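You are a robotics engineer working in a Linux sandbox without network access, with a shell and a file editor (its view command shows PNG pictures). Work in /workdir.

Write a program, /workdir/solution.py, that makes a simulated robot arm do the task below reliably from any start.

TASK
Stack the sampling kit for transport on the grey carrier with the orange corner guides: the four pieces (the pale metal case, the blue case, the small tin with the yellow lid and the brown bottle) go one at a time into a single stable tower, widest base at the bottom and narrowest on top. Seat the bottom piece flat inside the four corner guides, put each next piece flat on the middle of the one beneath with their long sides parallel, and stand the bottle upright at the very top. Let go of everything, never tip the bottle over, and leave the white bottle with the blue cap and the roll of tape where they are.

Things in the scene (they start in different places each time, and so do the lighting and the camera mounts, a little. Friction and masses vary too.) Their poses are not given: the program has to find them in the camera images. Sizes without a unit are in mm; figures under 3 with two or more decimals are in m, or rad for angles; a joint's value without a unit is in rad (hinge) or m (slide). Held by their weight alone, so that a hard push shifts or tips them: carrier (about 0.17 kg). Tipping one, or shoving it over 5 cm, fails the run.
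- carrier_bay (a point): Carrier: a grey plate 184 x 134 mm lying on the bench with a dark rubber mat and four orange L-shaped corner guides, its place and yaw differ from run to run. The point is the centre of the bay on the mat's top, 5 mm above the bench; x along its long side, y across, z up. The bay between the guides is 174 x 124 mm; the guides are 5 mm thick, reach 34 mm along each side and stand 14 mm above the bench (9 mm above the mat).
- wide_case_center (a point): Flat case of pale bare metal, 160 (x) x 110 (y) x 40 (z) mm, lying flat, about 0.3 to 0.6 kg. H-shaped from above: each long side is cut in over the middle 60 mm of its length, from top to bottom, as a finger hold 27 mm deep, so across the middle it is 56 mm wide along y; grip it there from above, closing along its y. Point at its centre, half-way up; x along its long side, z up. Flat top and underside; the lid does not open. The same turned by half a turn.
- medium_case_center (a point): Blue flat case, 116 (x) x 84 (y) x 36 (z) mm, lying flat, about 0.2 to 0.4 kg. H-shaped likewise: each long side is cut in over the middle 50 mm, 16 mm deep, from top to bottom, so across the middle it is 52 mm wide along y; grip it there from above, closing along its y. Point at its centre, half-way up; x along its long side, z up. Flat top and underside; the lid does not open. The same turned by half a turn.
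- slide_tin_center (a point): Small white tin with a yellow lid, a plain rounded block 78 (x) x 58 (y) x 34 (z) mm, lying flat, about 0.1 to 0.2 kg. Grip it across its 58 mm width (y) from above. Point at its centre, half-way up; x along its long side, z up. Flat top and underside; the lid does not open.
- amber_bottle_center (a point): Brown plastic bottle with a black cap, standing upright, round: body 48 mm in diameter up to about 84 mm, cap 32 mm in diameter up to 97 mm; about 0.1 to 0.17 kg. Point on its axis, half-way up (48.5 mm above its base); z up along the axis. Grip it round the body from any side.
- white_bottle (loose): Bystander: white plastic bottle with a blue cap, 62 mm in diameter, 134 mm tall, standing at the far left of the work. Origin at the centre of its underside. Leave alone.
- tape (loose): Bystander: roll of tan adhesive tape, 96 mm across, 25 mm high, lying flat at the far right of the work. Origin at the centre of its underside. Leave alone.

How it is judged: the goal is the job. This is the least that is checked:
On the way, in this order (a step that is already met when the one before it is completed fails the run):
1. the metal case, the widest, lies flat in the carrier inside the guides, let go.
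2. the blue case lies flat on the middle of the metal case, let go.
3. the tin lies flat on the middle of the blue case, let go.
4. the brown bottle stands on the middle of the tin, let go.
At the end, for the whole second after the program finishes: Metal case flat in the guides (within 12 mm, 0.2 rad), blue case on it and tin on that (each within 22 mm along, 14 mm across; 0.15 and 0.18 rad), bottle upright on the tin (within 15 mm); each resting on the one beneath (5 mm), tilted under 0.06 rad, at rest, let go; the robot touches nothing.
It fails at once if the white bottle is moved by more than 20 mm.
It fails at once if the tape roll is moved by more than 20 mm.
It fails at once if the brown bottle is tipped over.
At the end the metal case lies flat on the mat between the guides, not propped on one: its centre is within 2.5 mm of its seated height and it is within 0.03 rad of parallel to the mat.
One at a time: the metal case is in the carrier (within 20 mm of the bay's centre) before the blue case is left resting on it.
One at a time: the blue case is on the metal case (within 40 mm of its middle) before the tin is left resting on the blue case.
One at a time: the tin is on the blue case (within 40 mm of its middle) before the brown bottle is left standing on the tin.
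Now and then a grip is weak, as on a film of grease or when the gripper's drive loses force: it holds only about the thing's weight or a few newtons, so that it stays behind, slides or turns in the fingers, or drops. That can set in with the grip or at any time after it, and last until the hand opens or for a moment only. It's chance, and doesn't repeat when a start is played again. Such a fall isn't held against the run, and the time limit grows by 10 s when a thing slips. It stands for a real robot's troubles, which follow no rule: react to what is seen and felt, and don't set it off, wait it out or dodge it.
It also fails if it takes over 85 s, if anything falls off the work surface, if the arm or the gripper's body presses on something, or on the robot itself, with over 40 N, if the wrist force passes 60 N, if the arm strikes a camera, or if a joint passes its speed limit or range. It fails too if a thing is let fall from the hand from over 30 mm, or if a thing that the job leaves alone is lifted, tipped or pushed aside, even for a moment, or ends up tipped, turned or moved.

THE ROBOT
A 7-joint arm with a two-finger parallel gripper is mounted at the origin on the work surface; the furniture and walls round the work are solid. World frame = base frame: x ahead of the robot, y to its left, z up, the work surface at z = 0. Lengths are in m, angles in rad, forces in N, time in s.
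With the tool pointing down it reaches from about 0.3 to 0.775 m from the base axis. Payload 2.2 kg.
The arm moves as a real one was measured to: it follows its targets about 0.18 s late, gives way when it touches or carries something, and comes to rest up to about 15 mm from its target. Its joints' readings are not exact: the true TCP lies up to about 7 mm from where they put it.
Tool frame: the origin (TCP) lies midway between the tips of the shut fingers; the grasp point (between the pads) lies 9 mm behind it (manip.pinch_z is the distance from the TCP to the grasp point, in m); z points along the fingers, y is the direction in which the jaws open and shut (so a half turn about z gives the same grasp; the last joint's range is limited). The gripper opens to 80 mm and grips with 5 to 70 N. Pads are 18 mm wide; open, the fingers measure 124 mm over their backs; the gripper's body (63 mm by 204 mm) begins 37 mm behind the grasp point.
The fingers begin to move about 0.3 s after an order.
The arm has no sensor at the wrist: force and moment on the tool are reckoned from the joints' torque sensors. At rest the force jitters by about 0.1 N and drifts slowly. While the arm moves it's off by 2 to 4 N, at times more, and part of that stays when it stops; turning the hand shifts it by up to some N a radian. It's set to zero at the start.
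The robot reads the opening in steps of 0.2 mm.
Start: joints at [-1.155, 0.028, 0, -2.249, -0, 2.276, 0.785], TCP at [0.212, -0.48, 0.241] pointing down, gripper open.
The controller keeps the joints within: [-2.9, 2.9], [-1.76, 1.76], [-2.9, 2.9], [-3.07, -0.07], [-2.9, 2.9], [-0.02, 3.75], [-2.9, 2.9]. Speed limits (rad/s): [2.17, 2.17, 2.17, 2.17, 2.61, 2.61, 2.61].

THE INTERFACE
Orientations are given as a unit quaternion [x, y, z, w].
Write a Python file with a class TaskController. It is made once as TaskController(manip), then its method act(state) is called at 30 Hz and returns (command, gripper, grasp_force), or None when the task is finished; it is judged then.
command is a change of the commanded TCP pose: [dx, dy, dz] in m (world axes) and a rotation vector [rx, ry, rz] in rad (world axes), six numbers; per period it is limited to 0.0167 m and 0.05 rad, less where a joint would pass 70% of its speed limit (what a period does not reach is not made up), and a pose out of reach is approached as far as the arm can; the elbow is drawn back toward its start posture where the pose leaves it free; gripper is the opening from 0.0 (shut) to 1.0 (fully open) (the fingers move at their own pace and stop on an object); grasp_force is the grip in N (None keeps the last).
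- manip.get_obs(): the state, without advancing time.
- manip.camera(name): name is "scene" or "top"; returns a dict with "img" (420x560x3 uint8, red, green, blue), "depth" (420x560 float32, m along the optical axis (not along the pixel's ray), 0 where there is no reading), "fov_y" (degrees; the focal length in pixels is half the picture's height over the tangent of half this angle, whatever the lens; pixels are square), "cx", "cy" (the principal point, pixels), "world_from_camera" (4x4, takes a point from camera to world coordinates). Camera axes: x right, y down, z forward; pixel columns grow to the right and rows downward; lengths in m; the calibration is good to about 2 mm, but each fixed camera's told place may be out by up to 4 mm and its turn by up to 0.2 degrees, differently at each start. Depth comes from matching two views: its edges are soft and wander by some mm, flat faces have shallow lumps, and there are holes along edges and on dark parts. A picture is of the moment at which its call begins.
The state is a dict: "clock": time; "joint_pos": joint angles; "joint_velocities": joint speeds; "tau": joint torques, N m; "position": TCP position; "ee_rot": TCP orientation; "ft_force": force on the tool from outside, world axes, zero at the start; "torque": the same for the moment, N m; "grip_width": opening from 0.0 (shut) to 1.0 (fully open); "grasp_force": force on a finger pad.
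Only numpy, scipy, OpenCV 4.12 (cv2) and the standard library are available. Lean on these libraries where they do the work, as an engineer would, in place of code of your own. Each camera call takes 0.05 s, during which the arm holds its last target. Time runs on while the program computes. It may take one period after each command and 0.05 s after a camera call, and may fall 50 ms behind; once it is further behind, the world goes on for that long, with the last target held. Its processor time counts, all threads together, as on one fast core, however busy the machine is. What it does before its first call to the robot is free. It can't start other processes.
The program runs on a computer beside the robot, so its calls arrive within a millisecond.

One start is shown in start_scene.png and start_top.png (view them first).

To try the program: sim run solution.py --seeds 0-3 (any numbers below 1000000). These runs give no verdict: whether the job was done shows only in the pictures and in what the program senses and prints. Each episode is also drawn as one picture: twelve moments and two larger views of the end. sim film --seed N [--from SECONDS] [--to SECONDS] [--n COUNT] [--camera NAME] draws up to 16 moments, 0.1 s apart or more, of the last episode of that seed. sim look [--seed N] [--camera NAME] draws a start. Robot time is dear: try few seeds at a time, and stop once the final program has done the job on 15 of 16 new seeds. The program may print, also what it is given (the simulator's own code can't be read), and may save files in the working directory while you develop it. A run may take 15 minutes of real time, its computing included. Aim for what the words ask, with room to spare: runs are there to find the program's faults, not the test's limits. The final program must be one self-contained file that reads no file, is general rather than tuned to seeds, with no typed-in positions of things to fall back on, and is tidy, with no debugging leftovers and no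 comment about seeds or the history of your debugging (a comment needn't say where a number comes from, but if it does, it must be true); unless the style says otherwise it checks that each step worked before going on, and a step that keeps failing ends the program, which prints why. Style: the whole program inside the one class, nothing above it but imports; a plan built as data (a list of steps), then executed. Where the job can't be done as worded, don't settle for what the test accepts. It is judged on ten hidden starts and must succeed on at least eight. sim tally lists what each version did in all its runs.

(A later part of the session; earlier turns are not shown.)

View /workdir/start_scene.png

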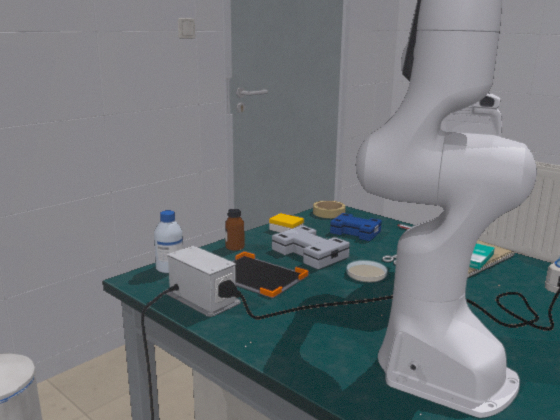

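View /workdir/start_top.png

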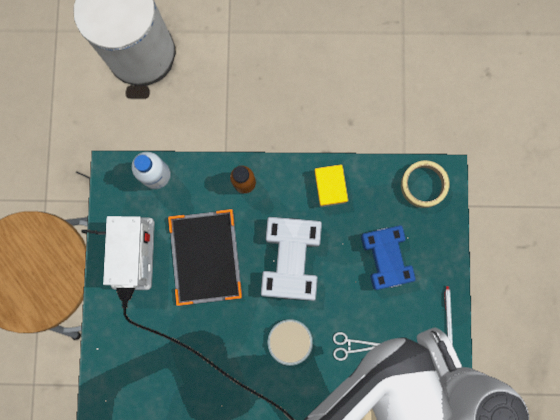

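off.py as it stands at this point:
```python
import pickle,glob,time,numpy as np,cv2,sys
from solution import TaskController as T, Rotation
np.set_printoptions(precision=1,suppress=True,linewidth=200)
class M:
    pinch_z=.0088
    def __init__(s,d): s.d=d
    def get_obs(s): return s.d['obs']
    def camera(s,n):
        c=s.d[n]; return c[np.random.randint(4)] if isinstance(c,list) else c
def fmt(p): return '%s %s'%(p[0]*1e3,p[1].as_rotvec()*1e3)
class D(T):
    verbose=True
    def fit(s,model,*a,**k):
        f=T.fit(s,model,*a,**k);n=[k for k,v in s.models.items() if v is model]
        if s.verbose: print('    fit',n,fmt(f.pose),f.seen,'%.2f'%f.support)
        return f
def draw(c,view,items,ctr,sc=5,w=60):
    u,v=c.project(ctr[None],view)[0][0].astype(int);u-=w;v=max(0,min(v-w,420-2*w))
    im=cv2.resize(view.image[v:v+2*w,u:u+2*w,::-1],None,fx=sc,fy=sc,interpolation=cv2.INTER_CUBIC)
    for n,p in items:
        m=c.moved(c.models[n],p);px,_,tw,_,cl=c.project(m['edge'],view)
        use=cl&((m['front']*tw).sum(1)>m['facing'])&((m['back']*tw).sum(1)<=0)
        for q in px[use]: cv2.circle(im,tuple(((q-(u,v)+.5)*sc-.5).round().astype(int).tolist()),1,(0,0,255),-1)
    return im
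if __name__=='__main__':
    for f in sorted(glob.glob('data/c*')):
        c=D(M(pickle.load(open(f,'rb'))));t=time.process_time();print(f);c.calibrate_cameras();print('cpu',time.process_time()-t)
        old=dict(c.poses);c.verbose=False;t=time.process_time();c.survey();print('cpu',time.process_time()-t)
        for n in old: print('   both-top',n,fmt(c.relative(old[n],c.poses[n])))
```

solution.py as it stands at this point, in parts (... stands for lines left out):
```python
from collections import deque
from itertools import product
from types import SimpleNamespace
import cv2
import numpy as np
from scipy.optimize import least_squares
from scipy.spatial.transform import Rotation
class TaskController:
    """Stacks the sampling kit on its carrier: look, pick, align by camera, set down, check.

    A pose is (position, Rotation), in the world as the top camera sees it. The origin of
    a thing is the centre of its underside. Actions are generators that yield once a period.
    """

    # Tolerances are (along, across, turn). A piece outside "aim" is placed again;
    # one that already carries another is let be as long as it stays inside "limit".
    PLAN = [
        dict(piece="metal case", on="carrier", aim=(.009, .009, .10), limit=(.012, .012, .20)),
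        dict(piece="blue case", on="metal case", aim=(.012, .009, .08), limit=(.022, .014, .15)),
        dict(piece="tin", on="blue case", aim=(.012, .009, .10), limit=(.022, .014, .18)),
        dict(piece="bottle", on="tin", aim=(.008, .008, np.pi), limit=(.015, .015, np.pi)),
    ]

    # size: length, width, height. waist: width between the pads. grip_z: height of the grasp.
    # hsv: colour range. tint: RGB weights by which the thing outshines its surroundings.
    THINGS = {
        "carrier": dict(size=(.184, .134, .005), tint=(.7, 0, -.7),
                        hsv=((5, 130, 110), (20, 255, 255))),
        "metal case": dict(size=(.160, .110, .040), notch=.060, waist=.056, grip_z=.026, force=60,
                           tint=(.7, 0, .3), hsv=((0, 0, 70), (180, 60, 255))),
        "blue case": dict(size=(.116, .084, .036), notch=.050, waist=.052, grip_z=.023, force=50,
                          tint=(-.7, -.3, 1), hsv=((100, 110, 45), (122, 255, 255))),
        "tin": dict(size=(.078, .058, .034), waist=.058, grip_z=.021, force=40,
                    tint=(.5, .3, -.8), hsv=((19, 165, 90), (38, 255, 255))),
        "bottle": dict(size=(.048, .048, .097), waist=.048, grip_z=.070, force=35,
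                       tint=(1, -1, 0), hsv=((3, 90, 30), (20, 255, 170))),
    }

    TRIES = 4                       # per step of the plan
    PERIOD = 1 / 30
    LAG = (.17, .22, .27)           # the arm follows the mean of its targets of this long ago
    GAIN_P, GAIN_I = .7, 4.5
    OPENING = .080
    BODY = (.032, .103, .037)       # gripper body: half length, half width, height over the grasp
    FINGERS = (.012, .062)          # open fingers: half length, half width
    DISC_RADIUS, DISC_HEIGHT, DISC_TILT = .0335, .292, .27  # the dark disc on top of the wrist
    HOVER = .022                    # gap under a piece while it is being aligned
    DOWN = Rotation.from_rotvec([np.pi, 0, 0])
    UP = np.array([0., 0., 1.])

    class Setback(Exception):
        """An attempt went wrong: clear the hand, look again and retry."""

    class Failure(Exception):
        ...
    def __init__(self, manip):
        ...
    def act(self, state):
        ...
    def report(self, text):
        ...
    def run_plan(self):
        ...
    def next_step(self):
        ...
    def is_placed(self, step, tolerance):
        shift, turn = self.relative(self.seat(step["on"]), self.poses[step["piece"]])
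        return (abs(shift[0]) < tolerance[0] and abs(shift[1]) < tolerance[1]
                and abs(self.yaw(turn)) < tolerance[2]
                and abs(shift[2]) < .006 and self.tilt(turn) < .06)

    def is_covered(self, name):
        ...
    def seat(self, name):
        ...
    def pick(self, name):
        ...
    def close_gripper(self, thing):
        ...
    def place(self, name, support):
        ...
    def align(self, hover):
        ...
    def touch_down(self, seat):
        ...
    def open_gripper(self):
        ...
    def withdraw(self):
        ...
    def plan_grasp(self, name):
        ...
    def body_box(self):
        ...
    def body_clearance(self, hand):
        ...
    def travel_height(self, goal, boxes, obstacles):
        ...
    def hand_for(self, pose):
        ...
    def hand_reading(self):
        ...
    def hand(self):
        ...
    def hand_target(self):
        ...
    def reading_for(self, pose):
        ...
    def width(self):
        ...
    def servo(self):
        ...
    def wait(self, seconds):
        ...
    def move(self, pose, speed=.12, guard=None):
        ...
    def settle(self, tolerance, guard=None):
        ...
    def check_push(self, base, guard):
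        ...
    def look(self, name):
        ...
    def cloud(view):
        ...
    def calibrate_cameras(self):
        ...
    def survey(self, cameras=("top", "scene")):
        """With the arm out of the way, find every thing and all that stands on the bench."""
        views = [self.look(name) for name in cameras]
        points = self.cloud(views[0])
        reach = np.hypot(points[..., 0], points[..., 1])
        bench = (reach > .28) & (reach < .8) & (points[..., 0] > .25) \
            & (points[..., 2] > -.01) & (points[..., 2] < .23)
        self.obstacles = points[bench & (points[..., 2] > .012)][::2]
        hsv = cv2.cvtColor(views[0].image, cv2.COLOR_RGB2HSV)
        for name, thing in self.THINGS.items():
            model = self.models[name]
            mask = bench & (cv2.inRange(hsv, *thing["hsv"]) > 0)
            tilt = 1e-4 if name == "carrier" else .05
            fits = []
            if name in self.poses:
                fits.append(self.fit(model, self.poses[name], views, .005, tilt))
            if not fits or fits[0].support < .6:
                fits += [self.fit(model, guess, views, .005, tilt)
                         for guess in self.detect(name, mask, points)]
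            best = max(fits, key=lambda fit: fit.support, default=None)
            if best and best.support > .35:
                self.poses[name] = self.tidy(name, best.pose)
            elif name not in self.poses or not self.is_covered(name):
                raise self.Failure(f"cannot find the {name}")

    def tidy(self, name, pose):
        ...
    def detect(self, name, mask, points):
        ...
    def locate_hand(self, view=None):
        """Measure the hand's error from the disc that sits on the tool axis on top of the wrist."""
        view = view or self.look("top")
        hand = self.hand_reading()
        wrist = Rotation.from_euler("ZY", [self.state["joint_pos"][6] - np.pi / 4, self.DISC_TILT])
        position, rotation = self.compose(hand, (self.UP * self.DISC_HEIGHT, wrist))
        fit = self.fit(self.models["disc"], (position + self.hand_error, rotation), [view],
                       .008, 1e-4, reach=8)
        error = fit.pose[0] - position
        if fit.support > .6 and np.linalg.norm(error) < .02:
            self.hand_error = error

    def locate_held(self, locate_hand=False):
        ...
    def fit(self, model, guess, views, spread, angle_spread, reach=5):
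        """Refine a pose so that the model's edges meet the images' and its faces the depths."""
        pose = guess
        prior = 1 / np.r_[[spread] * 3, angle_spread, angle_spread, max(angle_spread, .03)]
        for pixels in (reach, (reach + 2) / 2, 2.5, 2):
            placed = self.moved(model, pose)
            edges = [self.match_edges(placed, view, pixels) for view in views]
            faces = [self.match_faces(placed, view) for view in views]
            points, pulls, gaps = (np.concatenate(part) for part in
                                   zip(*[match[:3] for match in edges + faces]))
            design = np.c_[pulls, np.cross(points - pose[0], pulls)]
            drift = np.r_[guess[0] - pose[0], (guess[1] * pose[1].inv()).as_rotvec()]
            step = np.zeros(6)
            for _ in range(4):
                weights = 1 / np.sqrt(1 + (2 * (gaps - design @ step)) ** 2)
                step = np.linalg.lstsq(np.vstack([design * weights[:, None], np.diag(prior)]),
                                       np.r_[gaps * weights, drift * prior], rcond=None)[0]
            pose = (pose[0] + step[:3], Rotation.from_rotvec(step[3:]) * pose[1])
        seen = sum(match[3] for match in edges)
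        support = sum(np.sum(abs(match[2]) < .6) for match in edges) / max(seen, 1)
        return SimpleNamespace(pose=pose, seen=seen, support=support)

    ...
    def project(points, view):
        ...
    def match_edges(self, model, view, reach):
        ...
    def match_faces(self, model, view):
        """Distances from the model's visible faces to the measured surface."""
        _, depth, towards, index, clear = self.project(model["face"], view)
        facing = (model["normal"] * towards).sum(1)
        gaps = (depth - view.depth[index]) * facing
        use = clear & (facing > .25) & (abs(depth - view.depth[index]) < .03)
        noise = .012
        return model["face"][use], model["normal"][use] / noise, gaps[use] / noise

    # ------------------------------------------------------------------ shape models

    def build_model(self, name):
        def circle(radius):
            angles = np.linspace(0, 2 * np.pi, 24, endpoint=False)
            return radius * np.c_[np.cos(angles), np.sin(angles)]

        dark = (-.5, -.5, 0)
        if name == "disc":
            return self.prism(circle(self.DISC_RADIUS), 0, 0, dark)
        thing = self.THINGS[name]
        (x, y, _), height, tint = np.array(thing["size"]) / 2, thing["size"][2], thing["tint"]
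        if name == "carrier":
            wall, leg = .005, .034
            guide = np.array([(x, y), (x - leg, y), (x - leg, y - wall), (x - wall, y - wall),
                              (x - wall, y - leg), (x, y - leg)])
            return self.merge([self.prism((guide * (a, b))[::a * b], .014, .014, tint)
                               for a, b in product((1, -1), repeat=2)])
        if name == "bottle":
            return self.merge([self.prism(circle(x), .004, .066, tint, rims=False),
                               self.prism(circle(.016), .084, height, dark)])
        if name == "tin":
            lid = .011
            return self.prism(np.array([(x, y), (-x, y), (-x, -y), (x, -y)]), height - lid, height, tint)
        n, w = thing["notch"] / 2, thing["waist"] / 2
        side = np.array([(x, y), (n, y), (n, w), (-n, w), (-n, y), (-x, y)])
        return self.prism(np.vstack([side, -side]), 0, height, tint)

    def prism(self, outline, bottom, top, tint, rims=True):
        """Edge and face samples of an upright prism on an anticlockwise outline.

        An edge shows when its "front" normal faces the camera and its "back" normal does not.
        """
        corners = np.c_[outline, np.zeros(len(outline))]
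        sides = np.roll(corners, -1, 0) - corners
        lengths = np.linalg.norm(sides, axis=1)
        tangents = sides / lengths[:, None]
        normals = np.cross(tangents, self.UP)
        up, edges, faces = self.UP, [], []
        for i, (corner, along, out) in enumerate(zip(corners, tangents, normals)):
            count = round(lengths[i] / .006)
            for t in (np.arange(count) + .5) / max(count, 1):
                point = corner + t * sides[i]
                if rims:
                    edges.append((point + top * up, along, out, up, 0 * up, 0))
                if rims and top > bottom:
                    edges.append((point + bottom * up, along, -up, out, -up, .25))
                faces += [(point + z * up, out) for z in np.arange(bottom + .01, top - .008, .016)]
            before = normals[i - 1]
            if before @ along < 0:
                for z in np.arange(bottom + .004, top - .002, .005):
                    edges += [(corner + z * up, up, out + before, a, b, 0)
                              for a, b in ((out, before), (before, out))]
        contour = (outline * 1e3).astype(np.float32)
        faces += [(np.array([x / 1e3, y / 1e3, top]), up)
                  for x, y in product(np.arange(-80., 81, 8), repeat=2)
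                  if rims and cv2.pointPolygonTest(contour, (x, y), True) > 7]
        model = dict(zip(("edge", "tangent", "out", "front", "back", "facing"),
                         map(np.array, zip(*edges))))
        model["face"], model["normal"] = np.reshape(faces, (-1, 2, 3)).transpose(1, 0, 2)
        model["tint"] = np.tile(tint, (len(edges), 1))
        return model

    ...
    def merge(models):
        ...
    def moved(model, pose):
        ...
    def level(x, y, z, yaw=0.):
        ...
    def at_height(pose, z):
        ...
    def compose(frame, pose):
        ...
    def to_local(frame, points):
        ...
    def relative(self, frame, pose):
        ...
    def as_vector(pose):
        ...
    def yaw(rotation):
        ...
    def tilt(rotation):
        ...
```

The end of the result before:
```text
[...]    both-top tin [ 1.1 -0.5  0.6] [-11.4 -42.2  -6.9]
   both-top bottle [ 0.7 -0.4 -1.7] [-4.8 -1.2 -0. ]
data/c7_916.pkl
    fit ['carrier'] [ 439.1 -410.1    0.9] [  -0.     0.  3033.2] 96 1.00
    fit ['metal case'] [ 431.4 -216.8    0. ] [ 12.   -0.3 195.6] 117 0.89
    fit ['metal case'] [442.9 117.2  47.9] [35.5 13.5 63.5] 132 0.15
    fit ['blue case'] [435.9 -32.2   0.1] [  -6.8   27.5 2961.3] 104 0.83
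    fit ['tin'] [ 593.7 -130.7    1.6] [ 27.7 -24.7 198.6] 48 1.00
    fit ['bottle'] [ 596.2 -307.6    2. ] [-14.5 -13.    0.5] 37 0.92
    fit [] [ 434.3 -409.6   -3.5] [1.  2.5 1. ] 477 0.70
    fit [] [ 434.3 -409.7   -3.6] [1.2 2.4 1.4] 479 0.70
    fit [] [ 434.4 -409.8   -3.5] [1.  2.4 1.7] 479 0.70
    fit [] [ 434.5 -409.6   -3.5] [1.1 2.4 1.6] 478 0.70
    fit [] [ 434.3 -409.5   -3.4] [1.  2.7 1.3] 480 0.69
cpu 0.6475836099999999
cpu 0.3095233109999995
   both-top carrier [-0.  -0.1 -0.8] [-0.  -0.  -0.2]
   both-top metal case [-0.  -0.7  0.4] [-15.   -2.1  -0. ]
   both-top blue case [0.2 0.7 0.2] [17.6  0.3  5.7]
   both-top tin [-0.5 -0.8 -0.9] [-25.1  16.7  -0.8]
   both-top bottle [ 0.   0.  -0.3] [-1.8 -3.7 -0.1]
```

```bash
cd /workdir; cat > off2.py <<'E'
from off import *
ims=[]
for f in sorted(glob.glob('exp/r_*')):
    log,sh=pickle.load(open(f,'rb'));m=M(sh['start']);c=D(m);c.verbose=False;c.calibrate_cameras();c.survey();print('carrier',fmt(c.poses['carrier']))
    row=[];row2=[]
    def go(n): m.d=sh[n];c.state=sh[n]['obs']
    for k,n in(('metal','metal case'),('blue','blue case'),('tin','tin'),('bot','bottle')):
        for s in('0over','1down','2grip'):
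            go(k+'_'+s);c.verbose=s=='0over';c.locate_hand();print(k,s,'err',c.hand_error*1e3)
        c.held=n;s,t=c.relative(c.hand(),c.poses[n]);c.in_hand=(s*[1,0,1],Rotation.identity());print(' pred',s*1e3)
        if k+'_3hover' not in sh: continue
        go(k+'_3hover');c.verbose=True;c.locate_held(True);print(' err',c.hand_error*1e3,'inhand',fmt(c.in_hand))
        p=c.compose(c.hand(),c.in_hand);print(' vs carrier',fmt(c.relative(c.poses['carrier'],p)))
        wr=Rotation.from_euler("ZY", [c.state["joint_pos"][6] - np.pi / 4, c.DISC_TILT])
        it=[(n,p),('disc',c.compose(c.hand(),(c.UP*c.DISC_HEIGHT,wr)))]
        row.append(draw(c,c.look('top'),it,p[0],4,55));row2.append(draw(c,c.look('scene'),it[:1],p[0],4,55))
    while len(row)<4: row.append(row[0]*0);row2.append(row[0]*0)
    ims+=[np.hstack(row),np.hstack(row2)]
cv2.imwrite('a.png',np.vstack(ims))
E
python3 off2.py
```

View /workdir/a.png

```text
carrier [432.2 -43.4  -1.4] [  -0.    -0.  -164.8]
    fit ['disc'] [ 439.7 -217.3  353.1] [  42.   265.5 -370. ] 24 0.79
metal 0over err [1.1 0.4 1.4]
metal 1down err [1.2 0.9 2. ]
metal 2grip err [1.3 0.6 1.6]
 pred [ -1.8  -2.  -17.8]
    fit ['disc'] [434.6 -42.8 331.9] [  2.3 270.2 -40.7] 24 0.79
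    fit ['metal case'] [437.1 -42.4  22.9] [  -3.6    0.1 -140.6] 143 0.54
 err [ 1.4 -1.2  1.7] inhand [  2.3   1.9 -17.1] [-0.4 -0.  19. ]
 vs carrier [ 4.7  1.9 24.2] [-3.6 -0.2 24.2]
    fit ['disc'] [ 433.7 -404.7  347.9] [ 123.   248.3 -825.6] 24 0.79
blue 0over err [1.4 2.2 0.2]
blue 1down err [1.  2.7 1.9]
blue 2grip err [1.4 2.2 0.5]
 pred [ -0.8  -1.4 -15. ]
    fit ['disc'] [434.5 -42.8 369.5] [  3.8 270.3 -54.8] 24 0.79
    fit ['blue case'] [431.4 -40.6  64.3] [  -4.3   -3.2 -169.6] 100 0.42
    fit ['blue case'] [431.5 -38.5  66.1] [  34.2  -17.  -158.5] 102 0.56
    fit ['blue case'] [427.1 -39.2  58.6] [  30.6  175.7 -168.8] 96 0.43
    fit ['blue case'] [435.  -41.   66.3] [ -88.8 -107.8 -165.7] 96 0.50
    fit ['blue case'] [423.9 -41.8  63.7] [  35.8  452.3 -179.2] 23 0.26
    fit ['blue case'] [438.9 -41.9  65.7] [ -44.4 -507.4 -171.8] 79 0.47
    fit ['blue case'] [433.9 -41.1  65.1] [ -77.7  -73.4 -180.4] 94 0.53
    fit ['blue case'] [427.5 -39.5  58.9] [  28.8  163.1 -174.9] 100 0.46
    fit ['blue case'] [435.3 -41.   65.6] [ -77.5 -114.9 -163. ] 93 0.46
    fit ['blue case'] [421.6 -40.3  52.5] [ -50.2  405.3 -177.3] 84 0.32
    fit ['blue case'] [446.9 -45.8  52.9] [ -44.6 -395.8 -144.6] 69 0.51
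    fit ['blue case'] [430.9 -40.9  56.2] [ -21.2    9.7 -167. ] 90 0.40
    fit ['blue case'] [424.5 -42.2  43. ] [ -26.3  247.4 -155.6] 77 0.29
    fit ['blue case'] [441.6 -46.2  46.5] [ -50.4 -269.2 -188.7] 64 0.50
    fit ['blue case'] [418.9 -40.6  47.1] [  35.6  419.7 -221.4] 76 0.38
    fit ['blue case'] [447.9 -45.1  51.6] [ -31.9 -394.1 -163.4] 68 0.46
 err [ 1.4 -1.3  1.3] inhand [ -3.7   4.8 -11.4] [ 39.1 -14.1   0.7]
 vs carrier [-1.5  4.7 67.4] [ 35.5 -14.1   6.3]
    fit ['disc'] [ 594.7 -317.8  349.5] [  73.2  263.4 -511.1] 24 0.79
tin 0over err [-0.5  1.5  1.4]
tin 1down err [-0.2  1.4  1.1]
tin 2grip err [-0.3  1.6  0.5]
 pred [ -3.2   0.2 -14.6]
    fit ['disc'] [433.4 -43.4 404.3] [ 11.2 270.  -89.5] 24 0.75
    fit ['tin'] [430.4 -40.4  97. ] [  -2.7    0.  -161.9] 51 0.75
 err [ 1.1 -1.4  1.2] inhand [ -3.4   2.8 -15.4] [-1.7 -0.3 -0.3]
 vs carrier [-2.3  2.7 98.3] [-2.7 -0.2  2.9]
    fit ['disc'] [ 594.4 -135.1  412.9] [  30.8  266.4 -228.4] 24 0.83
bot 0over err [-0.3 -0.7  1.7]
bot 1down err [-0.3 -0.5  2.2]
bot 2grip err [-0.3 -0.4  1.2]
 pred [  0.    2.  -62.6]
carrier [ 427.2 -221.7   -1. ] [ -0.   -0.  178.8]
    fit ['disc'] [ 429.2 -409.6  353.6] [  85.2  256.8 -696.9] 24 0.58
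metal 0over err [0. 0. 0.]
metal 1down err [0. 0. 0.]
metal 2grip err [-2.8  4.4  0.9]
 pred [  3.   -2.5 -17.5]
    fit ['disc'] [ 423.6 -217.2  332.2] [  56.3  265.7 -437.8] 24 0.79
    fit ['metal case'] [ 426.  -214.2   23.1] [ -0.2   3.  178. ] 178 0.63
 err [-3.7  3.9  1.6] inhand [  3.3   3.4 -17.1] [ 2.9  1.8 -8.7]
 vs carrier [ 0.2  7.5 24.1] [ 0.   3.  -0.9]
    fit ['disc'] [430.6 -23.5 350.1] [ -7.  265.6  26.6] 24 0.71
blue 0over err [-3.5  2.2  2.6]
blue 1down err [-4.   2.9  2.7]
blue 2grip err [-3.6  2.4  2.6]
 pred [  3.9   1.6 -15.7]
    fit ['disc'] [ 423.8 -218.4  370.2] [  70.7  264.1 -501.7] 24 0.79
    fit ['blue case'] [ 428.2 -213.2   63.4] [  7.4  -4.8 194.5] 111 0.54
 err [-3.8  3.9  2.2] inhand [  4.9   3.6 -14.8] [ 4.8 -4.3  8.5]
 vs carrier [ 2.5  8.2 64.5] [ 6.9 -5.4 15.7]
    fit ['disc'] [ 591.2 -132.1  347.8] [  26.   268.4 -207.1] 24 0.71
tin 0over err [-5.   3.1  1.9]
tin 1down err [-5.2  3.2  2.6]
tin 2grip err [-4.5  2.9  2.6]
 pred [  5.   -1.7 -15.1]
    fit ['disc'] [ 422.7 -217.8  405.9] [  66.   264.3 -481.6] 24 0.75
    fit ['tin'] [ 428.9 -214.6   97.7] [  0.4  -0.4 184. ] 42 0.50
 err [-3.9  3.7  2.2] inhand [  6.5   1.8 -16.2] [-0.1  0.1 -4. ]
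 vs carrier [ 3.   6.6 98.8] [ 0.3 -0.4  5.1]
    fit ['disc'] [ 579.7 -320.5  411.1] [  69.3  262.9 -510.3] 24 0.75
bot 0over err [-5.1  4.6  2. ]
bot 1down err [-4.9  4.6  1.1]
bot 2grip err [-4.7  4.5  1.2]
 pred [  2.8  -4.5 -62.8]
    fit ['disc'] [ 422.8 -218.4  487.5] [  71.9  263.1 -482. ] 24 0.71
    fit ['bottle'] [ 426.9 -213.8  131.9] [ 4.2 -2.4 -0.9] 39 0.85
 err [-3.6  3.6  2.1] inhand [  3.    2.6 -63.6] [-1.6  0.6  2.3]
 vs carrier [  1.1   7.8 133. ] [   3.9   -2.8 -179.7]
```

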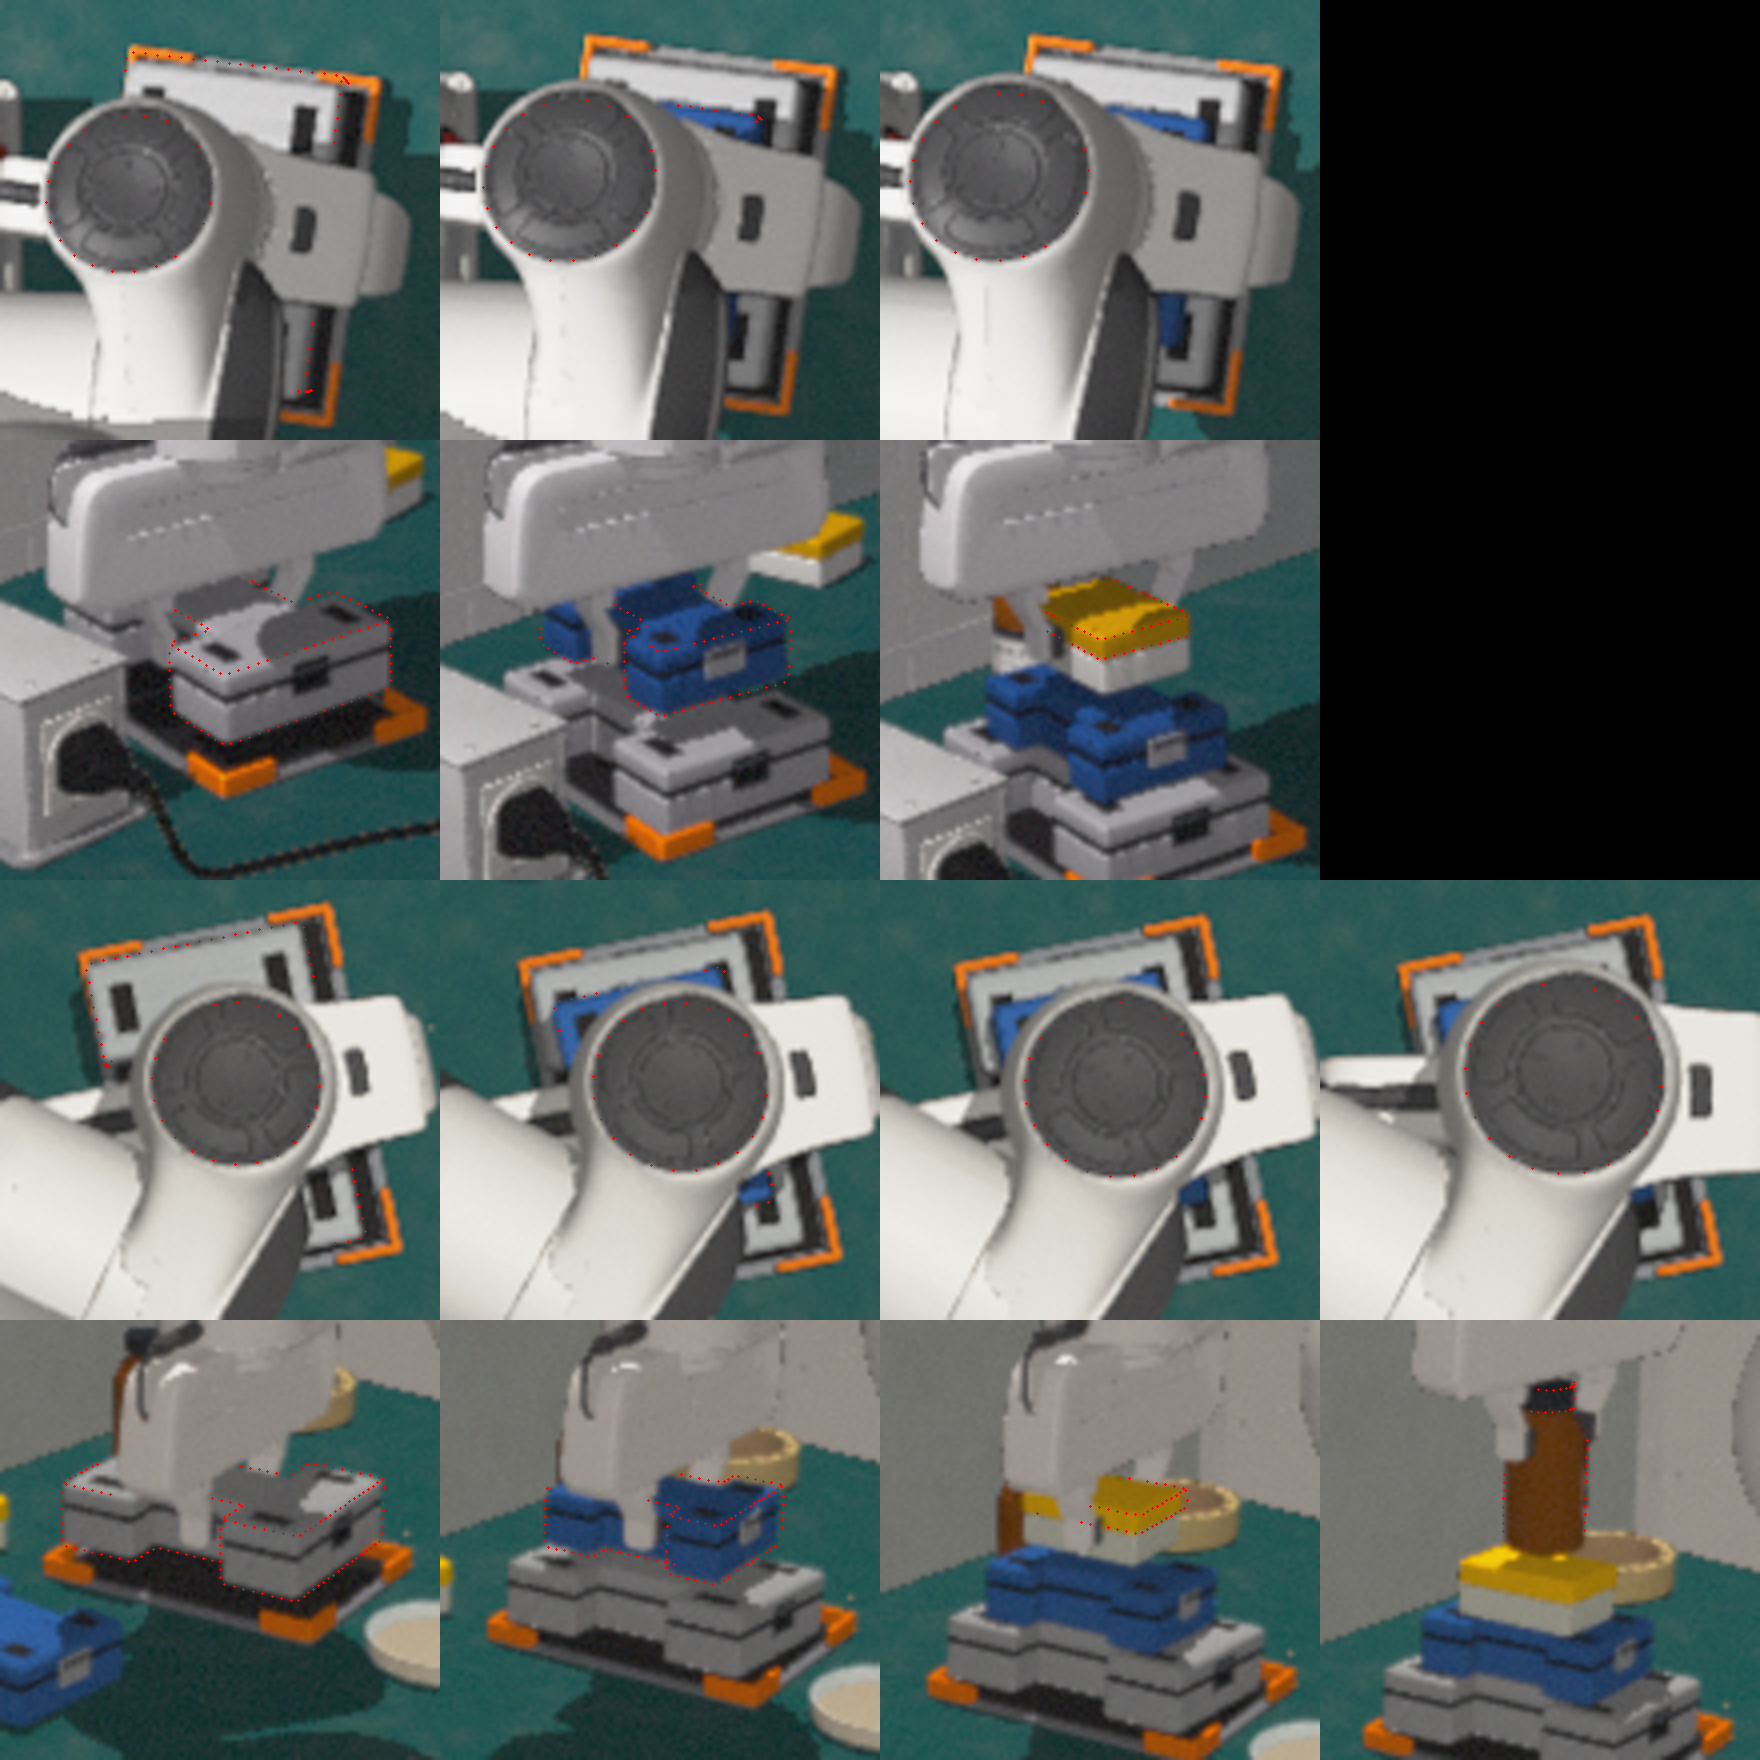

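```bash
cd /workdir; cat > ortho.py <<'E'
from off import *
def ortho(c,view,pose,z,a,b):
    X,Y=np.meshgrid(np.arange(-a,a+.1,.25),np.arange(-b,b+.1,.25));P=pose[1].apply(np.c_[X.ravel(),Y.ravel(),np.full(X.size,z*1e3)]/1e3)+pose[0]
    px=c.project(P,view)[0].reshape(*X.shape,2).astype('float32');return cv2.remap(view.image,px,None,cv2.INTER_CUBIC).astype(float),X,Y
acc={'metal case':0,'blue case':0}
for f in sorted(glob.glob('data/c*')):
    c=D(M(pickle.load(open(f,'rb'))));c.verbose=False;c.calibrate_cameras();c.survey()
    for n in acc:
        im,X,Y=ortho(c,c.look('top'),c.poses[n],c.THINGS[n]['size'][2],90,65);acc[n]=acc[n]+im/8
for n,im in acc.items():
    g=im[...,2];t=(np.median(g[abs(X)+abs(Y)<20])+45)/2
    k,l,st,ce=cv2.connectedComponentsWithStats((g<t).astype('uint8'))
    for i in range(1,k):
        if 500<st[i,4]<8000: print(n,ce[i]/4-(90,65),st[i,2:4]/4)
ds=[]
for f in sorted(glob.glob('exp/r_*')):
    log,sh=pickle.load(open(f,'rb'));m=M(sh['start']);c=D(m);c.verbose=False;c.calibrate_cameras()
    for n in['metal_1down','blue_1down','tin_1down','bot_1down']:
        m.d=sh[n];c.state=sh[n]['obs'];c.locate_hand();wr=Rotation.from_euler("ZY", [c.state["joint_pos"][6] - np.pi / 4, c.DISC_TILT])
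        print(c.state['joint_pos'][[0,6]],(c.hand()[1]*wr).as_euler('ZYX'))
        im=ortho(c,c.look('top'),c.compose(c.hand(),(c.UP*c.DISC_HEIGHT,wr)),0,45,45)[0];cv2.circle(im,(180,180),134,(255,0,0));cv2.circle(im,(180,180),2,(255,0,0));ds.append(im[:360,:360])
cv2.imwrite('a.png',np.vstack([np.hstack(list(acc.values()))[:,:1440],np.hstack(ds[:4]),np.hstack(ds[4:])])[...,::-1].clip(0,255).astype('uint8'))
E
python3 ortho.py
```

View /workdir/a.png

```text
metal case [-55.  -38.8] [24.2 11.5]
metal case [ 55.  -38.9] [24.2 11.2]
metal case [-54.9  39.2] [24.  11.2]
metal case [55.1 39.1] [24.2 11.5]
blue case [ 41.3 -26.2] [15.8 11.5]
blue case [-41.8 -25.8] [16.  11.5]
blue case [41.5 25.8] [15.8 11.5]
blue case [-41.5  26.2] [15.8 11.5]
[-0.5  0.7] [-0.4  0.3 -0. ]
[-0.7  0.2] [-0.8  0.3  0. ]
[-0.5  0.1] [-0.5  0.3  0. ]
[-0.2  0.6] [-0.2  0.3  0. ]
[-0.8  0.1] [-0.7  0.3  0. ]
[-0.1  0.8] [ 0.   0.3 -0. ]
[-0.2  0.7] [-0.2  0.3 -0. ]
[-0.5  0.3] [-0.5  0.3  0. ]
```

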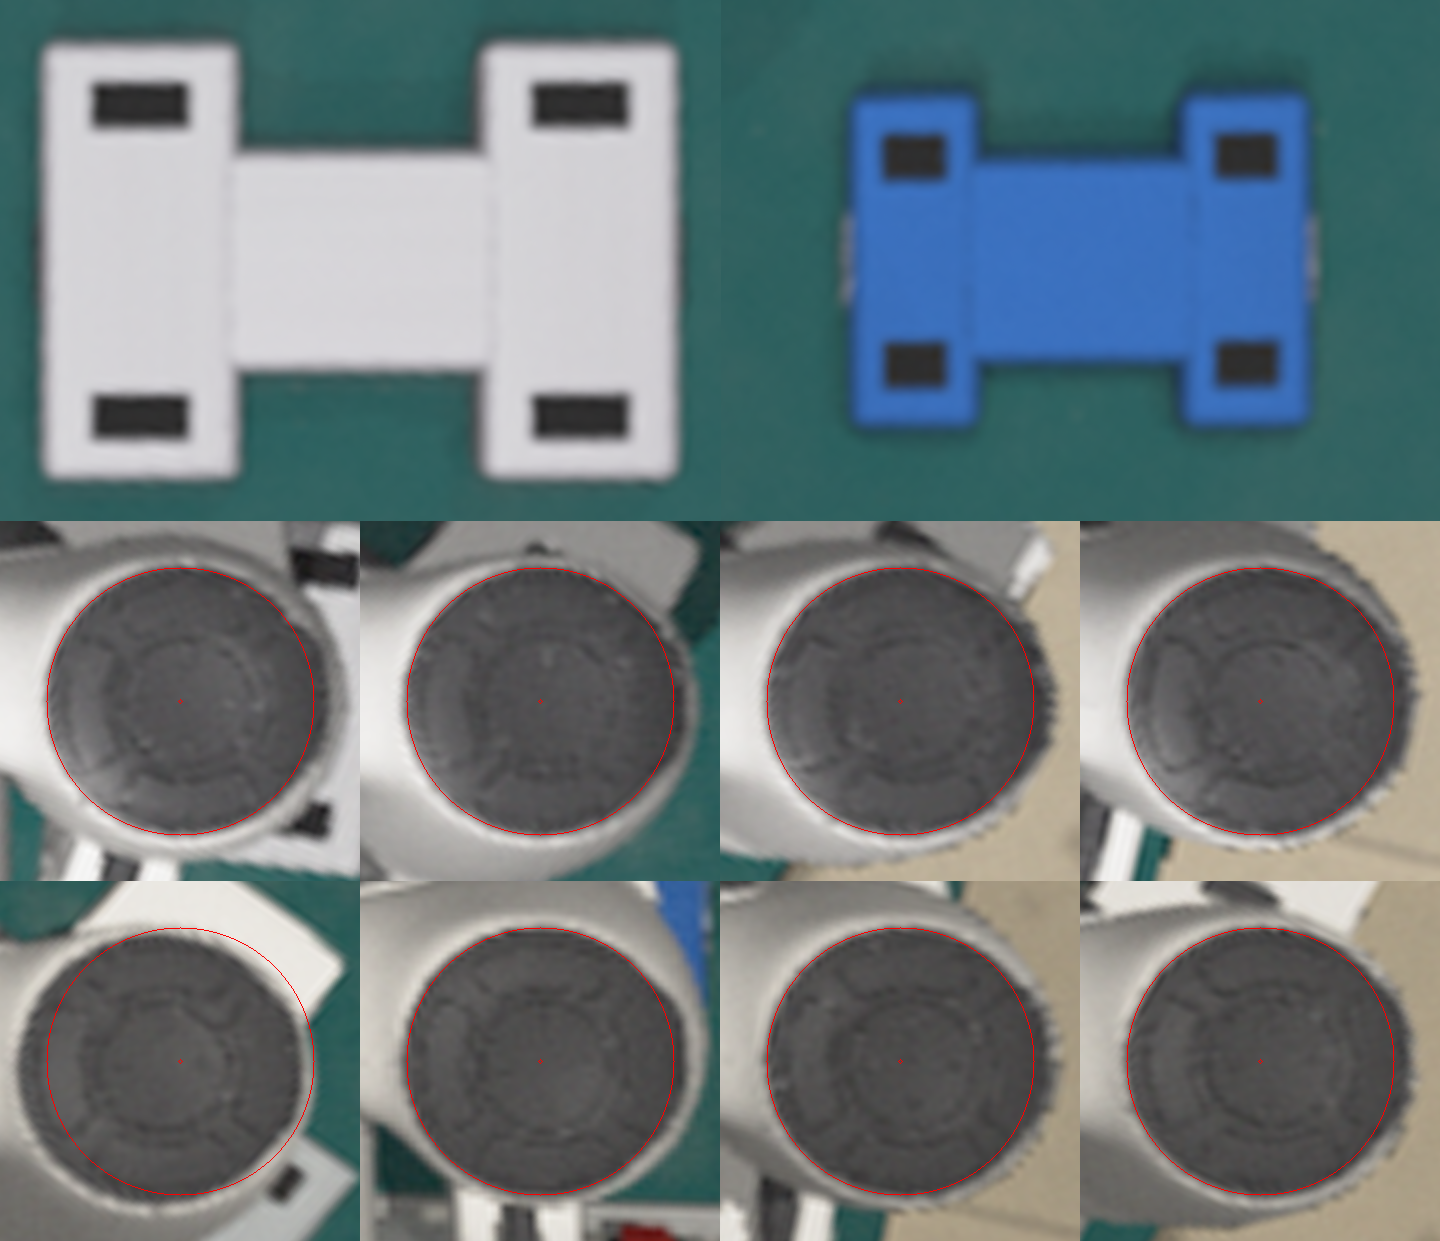

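```bash
cd /workdir; cat > p1.py <<'E'
s=open('solution.py').read()
def rep(a,b):
    global s
    assert s.count(a)==1,(s.count(a),a)
    s=s.replace(a,b)
rep('''    # Tolerances are (along, across, turn). A piece outside "aim" is placed again;
    # one that already carries another is let be as long as it stays inside "limit".
    PLAN = [
        dict(piece="metal case", on="carrier", aim=(.009, .009, .10), limit=(.012, .012, .20)),
        dict(piece="blue case", on="metal case", aim=(.012, .009, .08), limit=(.022, .014, .15)),
        dict(piece="tin", on="blue case", aim=(.012, .009, .10), limit=(.022, .014, .18)),
        dict(piece="bottle", on="tin", aim=(.008, .008, np.pi), limit=(.015, .015, np.pi)),
    ]
''','''    # Tolerances are (along, across, up, turn). A piece outside "aim" is placed again;
    # one that already carries another is let be as long as it stays inside "limit".
    PLAN = [
        dict(piece="metal case", on="carrier",
             aim=(.007, .007, .003, .08), limit=(.012, .012, .005, .20)),
        dict(piece="blue case", on="metal case",
             aim=(.010, .008, .005, .08), limit=(.022, .014, .007, .15)),
        dict(piece="tin", on="blue case",
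             aim=(.010, .008, .005, .10), limit=(.022, .014, .007, .18)),
        dict(piece="bottle", on="tin",
             aim=(.008, .008, .007, np.pi), limit=(.015, .015, .007, np.pi)),
    ]
''')
rep('''        return (abs(shift[0]) < tolerance[0] and abs(shift[1]) < tolerance[1]
                and abs(self.yaw(turn)) < tolerance[2]
                and abs(shift[2]) < .006 and self.tilt(turn) < .06)
''','''        return np.all(np.abs([*shift, self.yaw(turn)]) < tolerance) and self.tilt(turn) < .05
''')
rep('''    # hsv: colour range.''','''    # marks: centre and half size of the four dark patches on a case's top.
    # hsv: colour range.''')
rep('''                           tint=(.7, 0, .3), hsv''','''                           marks=((.055, .039), (.012, .0057)),
                           tint=(.6, -.4, .8), hsv''')
rep('''                          tint=(-.7, -.3, 1), hsv''','''                          marks=((.0415, .026), (.008, .0057)),
                          tint=(-.7, -.3, 1), hsv''')
rep('''waist=.048, grip_z''','''waist=.046, grip_z''')
rep('''    DISC_RADIUS, DISC_HEIGHT, DISC_TILT = .0335, .292, .27  # the dark disc on top of the wrist
''','''    DISC_CENTRE = (0, 0, .2935)     # the dark disc on top of the wrist, from the TCP
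    DISC_RADIUS, DISC_TILT = .0335, .27
''')
rep('''        wrist = Rotation.from_euler("ZY", [self.state["joint_pos"][6] - np.pi / 4, self.DISC_TILT])
        position, rotation = self.compose(hand, (self.UP * self.DISC_HEIGHT, wrist))
''','''        wrist = self.compose(hand, self.level(0, 0, 0, self.state["joint_pos"][6] - np.pi / 4))
        position, rotation = self.compose(
            wrist, (self.DISC_CENTRE, Rotation.from_rotvec([0, self.DISC_TILT, 0])))
''')
rep('''disc that sits on the tool axis on top of the wrist''','''disc on top of the wrist''')
rep('''            return self.prism(circle(self.DISC_RADIUS), 0, 0, dark)
''','''            oval = circle(self.DISC_RADIUS)
            oval[:, 0] += .0035 * np.maximum(oval[:, 0] / self.DISC_RADIUS, 0) ** 3
            return self.prism(oval, 0, 0, dark)
''')
rep('''        dark = (-.5, -.5, 0)
''','''        square = np.array([(1, 1), (-1, 1), (-1, -1), (1, -1)])
        dark = (-.5, -.5, 0)
''')
rep('''            return self.prism(np.array([(x, y), (-x, y), (-x, -y), (x, -y)]), height - lid, height, tint)
''','''            return self.prism(square * (x, y), height - lid, height, tint)
''')
rep('''        return self.prism(np.vstack([side, -side]), 0, height, tint)
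''','''        centre, half = thing["marks"]
        marks = [self.prism(corner * centre + square * half, height, height, np.negative(tint))
                 for corner in square]
        return self.merge([self.prism(np.vstack([side, -side]), 0, height, tint), *marks])
''')
rep('''along, out, up, 0 * up, 0))''','''along, out, up,
                                  (out - .35 * up) * (top > bottom), 0))''')
rep('''            if before @ along < 0:''','''            if before @ along < 0 and top > bottom:''')
rep('''        seen = sum(match[3] for match in edges)
        support = sum(np.sum(abs(match[2]) < .6) for match in edges) / max(seen, 1)
        return SimpleNamespace(pose=pose, seen=seen, support=support)
''','''        seen = sum(match[3] for match in edges + faces)
        support = np.sum(abs(gaps - design @ step) < .55) / max(seen, 1)
        shares = [sum(np.sum(abs(match[2]) < .55) for match in kind)
                  / max(sum(match[3] for match in kind), 1) for kind in (edges, faces)]
        return SimpleNamespace(pose=pose, seen=seen, support=min(support, shares[0] + .1), shares=shares)
''')
rep('''        use = clear & (facing > .25) & (abs(depth - view.depth[index]) < .03)
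        noise = .012
        return model["face"][use], model["normal"][use] / noise, gaps[use] / noise
''','''        seen = clear & (facing > .25) & (view.depth[index] > 0)
        use = seen & (abs(gaps) < .025)
        noise = .012
        return model["face"][use], model["normal"][use] / noise, gaps[use] / noise, seen.sum()
''')
rep('''                self.poses[name] = self.tidy(name, best.pose)
''','''                pose = best.pose
                if self.tilt(pose[1]) < .06:
                    flat = self.level(*pose[0], self.yaw(pose[1]))
                    pose = self.fit(model, flat, views, .005, .004, reach=2.5).pose
                self.poses[name] = self.tidy(name, pose)
''')
open('solution.py','w').write(s)
E
python3 p1.py; sed -i "s/'%.2f'%f.support)/'%.2f'%f.support,np.array(f.shares)*100)/" off.py; sed -i 's/c.DISC_HEIGHT/c.DISC_CENTRE[2]/' off2.py; python3 off2.py | grep -v -e 1down -e 2grip; python3 off.py | head -30
cat > dev.py <<'E'
import sys,os,pickle,time
sys.path.insert(0,'/workdir')
import numpy as np
from solution import TaskController as T
np.set_printoptions(precision=1,suppress=True,linewidth=200)
def fmt(p): return '%s %s'%(p[0]*1e3,p[1].as_rotvec()*1e3)
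class Tap:
    def __init__(s,m): s.m=m;s.pinch_z=m.pinch_z;s.shots=[]
    def get_obs(s): return s.m.get_obs()
    def camera(s,n):
        c=s.m.camera(n);s.shots.append((s.c.state,n,c));return c
class TaskController(T):
    def __init__(s,m):
        t=Tap(m);t.c=s;s.log=[];s.ev=[];s.last=[];s.weak=False;T.__init__(s,t)
    def act(s,st):
        try:r=T.act(s,st)
        except Exception: s.dump();raise
        s.log.append((st,s.as_vector(s.target),s.trim.copy(),s.held))
        w=bool(s.held) and st['grasp_force']<.7*s.grip_force
        if w!=s.weak: s.weak=w;s.report('WEAK %s f=%.1f w=%.1f z=%.0f'%(w,st['grasp_force'],s.width()*1e3,s.hand()[0][2]*1e3))
        if r is None: s.dump()
        return r
    def dump(s):
        for st in s.PLAN: print('   END',st['piece'],fmt(s.relative(s.seat(st['on']),s.poses[st['piece']])))
        d='/workdir/exp/d_%d'%os.getpid();print(d)
        pickle.dump((s.log,s.ev),open(d+'.log','wb'))
        pickle.dump([(a,n,dict(c,depth=(c['depth']*1e4).clip(0,65535).astype('uint16'))) for a,n,c in s.manip.shots[-52:]],open(d+'.shots','wb'))
    def fit(s,*a,**k):
        f=T.fit(s,*a,**k);s.last.append(f);return f
    def sup(s): return ' '.join('%d:%.2f'%(f.seen,f.support) for f in s.last)
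    def locate_hand(s,*a):
        s.last=[];T.locate_hand(s,*a)
        if not a: s.report('hand %s %s'%(s.hand_error*1e3,s.sup()))
    def locate_held(s,*a,**k):
        s.last=[];T.locate_held(s,*a,**k);s.report('held %s %s | %s | %s'%(s.held,fmt(s.in_hand),s.hand_error*1e3,s.sup()))
        s.ev.append((s.held,s.as_vector(s.in_hand),s.state['joint_pos'],k,s.hand_error))
    def touch_down(s,seat):
        g=yield from T.touch_down(s,seat);s.report('touch gap %.1f Fz %.1f'%(g*1e3,s.state['ft_force'][2]));return g
    def plan_grasp(s,n):
        g=T.plan_grasp(s,n);s.report('grasp %s %s rel %s clear %.0f'%(n,fmt(g),s.relative(s.poses[n],g)[0]*1e3,s.body_clearance(g)*1e3));return g
    def survey(s,*a):
        s.last=[];T.survey(s,*a);s.report('survey '+s.sup())
E
```

```text
carrier [432.3 -43.3  -2.5] [  -0.3   -0.7 -165. ]
    fit ['disc'] [ 440.1 -217.3  353.4] [  42.   265.5 -370. ] 69 0.99 [ 96.9 100. ]
metal 0over err [1.4 0.4 0.2]
 pred [ -1.9  -2.  -16. ]
    fit ['disc'] [435.  -42.7 331.8] [  2.3 270.2 -40.7] 69 1.00 [100. 100.]
    fit ['metal case'] [432.3 -39.4  23.9] [  -0.4   -0.9 -156.3] 309 0.79 [69.3 95.9]
 err [ 1.7 -1.1  0.1] inhand [ -3.2   3.8 -14.5] [ 2.8 -0.7  3.2]
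 vs carrier [-0.6  3.8 26.4] [-0.1 -0.3  8.6]
    fit ['disc'] [ 433.4 -404.3  347.9] [ 123.   248.3 -825.2] 67 1.00 [100. 100.]
blue 0over err [ 1.1  2.6 -1.3]
 pred [ -0.5  -1.1 -12.7]
    fit ['disc'] [434.9 -42.8 369.6] [  3.9 270.3 -55.2] 69 1.00 [100. 100.]
    fit ['blue case'] [431.5 -39.8  64.2] [  -1.8   -2.3 -173.7] 189 0.80 [70.2 93.7]
 err [ 1.8 -1.3 -0.1] inhand [ -3.9   3.5 -11.8] [  2.   -2.3 -14.4]
 vs carrier [-1.3  3.2 66.7] [-1.3 -1.7 -8.7]
    fit ['disc'] [ 595.7 -318.1  349.7] [  73.2  263.4 -511. ] 69 0.94 [ 87.5 100. ]
tin 0over err [0.5 1.2 0.1]
 pred [ -3.3   0.6 -14. ]
    fit ['disc'] [434.1 -43.3 404.8] [ 11.2 270.  -89.9] 68 1.00 [100. 100.]
    fit ['tin'] [430.7 -40.5  96.1] [  -1.1   -0.4 -161.8] 67 0.93 [90.6 94.3]
 err [ 1.8 -1.4  0.2] inhand [ -3.8   2.5 -15.3] [-0.  -0.6 -0.2]
 vs carrier [-1.9  2.4 98.6] [-0.8  0.2  3.1]
    fit ['disc'] [ 595.2 -135.   413.2] [  30.7  266.4 -228.2] 69 0.91 [ 81.2 100. ]
bot 0over err [ 0.4 -0.6  0.5]
 pred [ -2.    1.1 -62.5]
carrier [ 427.2 -221.7   -1.8] [ -0.1  -0.9 178.8]
    fit ['disc'] [ 428.2 -408.8  353.9] [  85.1  256.9 -696.4] 69 1.00 [100. 100.]
metal 0over err [-3.5  4.4 -0.8]
 pred [  3.7  -3.2 -15.7]
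    fit ['disc'] [ 424.  -217.3  332. ] [  56.2  265.7 -437.5] 69 1.00 [100. 100.]
    fit ['metal case'] [ 425.9 -213.4   23.2] [ -0.3   1.4 175.1] 381 0.86 [81.  90.9]
 err [-3.3  3.7 -0.1] inhand [  3.    4.3 -15.3] [  2.6   0.1 -11.6]
 vs carrier [ 0.2  8.4 24.9] [-0.   2.3 -3.8]
    fit ['disc'] [431.4 -23.3 349.6] [ -6.9 265.6  25.9] 68 1.00 [100. 100.]
blue 0over err [-2.8  2.4  0.6]
 pred [  2.7   1.5 -14.4]
    fit ['disc'] [ 424.4 -218.6  370.1] [  70.7  264.1 -501.9] 69 1.00 [100. 100.]
    fit ['blue case'] [ 428.  -213.1   63.4] [  5.5  -3.1 199.6] 207 0.72 [62.7 83.5]
 err [-3.2  3.7  0.6] inhand [  4.3   4.1 -13.2] [ 3.  -2.4 13.7]
 vs carrier [ 2.4  8.4 65.1] [ 5.4 -2.7 20.8]
    fit ['disc'] [ 592.3 -132.   347.5] [  26.   268.4 -207. ] 69 0.96 [93.8 97.3]
tin 0over err [-3.9  3.2  0.2]
 pred [  4.3  -1.6 -14.2]
    fit ['disc'] [ 423.4 -218.   406.2] [  66.   264.3 -481.5] 69 1.00 [100. 100.]
    fit ['tin'] [ 428.9 -214.9   97.2] [  0.2  -0.4 185. ] 38 0.87 [ 80. 100.]
 err [-3.2  3.5  1. ] inhand [  5.8   1.9 -15.5] [-0.3  0.2 -3. ]
 vs carrier [ 3.1  6.4 98.9] [0.4 0.5 6.2]
    fit ['disc'] [ 580.4 -320.7  411.4] [  69.3  262.9 -510. ] 69 0.96 [ 90.6 100. ]
bot 0over err [-4.4  4.4  0.9]
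 pred [  0.3  -3.4 -61.4]
    fit ['disc'] [ 423.7 -218.8  487.4] [  71.8  263.1 -481.7] 69 1.00 [100. 100.]
    fit ['bottle'] [ 426.4 -213.6  131.6] [ 3.7 -1.8 -0.8] 57 0.86 [100.  68.]
 err [-2.7  3.2  0.6] inhand [  1.6   3.2 -62.3] [-2.   1.2  2.4]
 vs carrier [  0.8   8.2 133.4] [   3.6   -1.3 -179.6]
data/c0_873.pkl
    fit ['carrier'] [ 427.1 -221.7   -0.6] [  0.    0.  178.8] 96 1.00 [100.   0.]
    fit ['carrier'] [ 427.2 -221.7   -0.9] [  0.  -0. 179.] 96 1.00 [100.   0.]
    fit ['metal case'] [ 431.4 -413.4   -1.9] [ -18.4  -55.4 3089.3] 334 0.93 [88.9 96.8]
    fit ['metal case'] [445.2 119.5  45.9] [  23.   -42.4 3101.1] 335 0.31 [20.6 64.5]
    fit ['metal case'] [ 430.9 -414.7   -1.9] [  0.5  -0.3 -53.3] 332 0.92 [89.9 95.5]
    fit ['blue case'] [430.2 -26.2  -1. ] [ 6.2  2.3 25.1] 227 0.93 [90.9 97.6]
    fit ['blue case'] [430.3 -26.4  -1.1] [-0.  0. 29.] 227 0.91 [86.7 98.8]
    fit ['tin'] [ 593.  -135.9   -0.3] [  42.    44.9 2985.3] 83 1.00 [100. 100.]
    fit ['tin'] [ 593.8 -135.    -0.1] [  -0.     0.1 -150.6] 83 1.00 [100. 100.]
    fit ['bottle'] [ 585.3 -324.8    1.1] [-2.3 -6.5 -0.6] 43 1.00 [100. 100.]
    fit ['bottle'] [ 584.7 -324.6    1.2] [-0.  -0.1 -0.5] 44 1.00 [100. 100.]
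    fit [] [ 434.4 -228.6   -6. ] [-0.   2.8  1.7] 871 0.88 [83.4 93.8]
    fit [] [ 434.3 -228.5   -6. ] [0.  2.7 2. ] 872 0.88 [82.6 93.8]
    fit [] [ 434.4 -228.6   -6. ] [-0.1  2.8  1.8] 872 0.88 [83.7 93.8]
    fit [] [ 434.4 -228.6   -6. ] [-0.   2.7  1.6] 870 0.89 [83.7 94. ]
    fit [] [ 434.4 -228.6   -6. ] [0.  2.8 1.8] 869 0.88 [83.6 94. ]
cpu 0.7956854670000002
cpu 0.5135769240000001
   both-top carrier [ 0.  -0.1 -1.1] [-0.1 -0.9  0.1]
   both-top metal case [-0.1 -0.   0.7] [ 1.2  0.9 -1.4]
   both-top blue case [0.1 0.1 0.6] [0.8 0.6 1.3]
   both-top tin [ 0.1  0.2 -0.7] [-0.1 -0.3  5.1]
   both-top bottle [ 0.3 -0.2 -1.3] [ 0. -0. -0.]
data/c1_874.pkl
    fit ['carrier'] [432.2 -43.4  -1.3] [   0.    -0.  2977.1] 96 1.00 [100.   0.]
    fit ['carrier'] [432.3 -43.3  -2.1] [   0.     0.  -164.2] 96 1.00 [100.   0.]
    fit ['metal case'] [ 437.5 -219.2   -0.8] [  -2.6    2.8 2873.4] 333 0.93 [88.3 96.1]
    fit ['metal case'] [448.6 111.7  46.9] [70.8 25.5 -7.4] 332 0.31 [21.1 67.1]
    fit ['metal case'] [ 437.1 -219.1   -0.6] [   0.1    0.1 -267.9] 319 0.95 [92.1 98.7]
```

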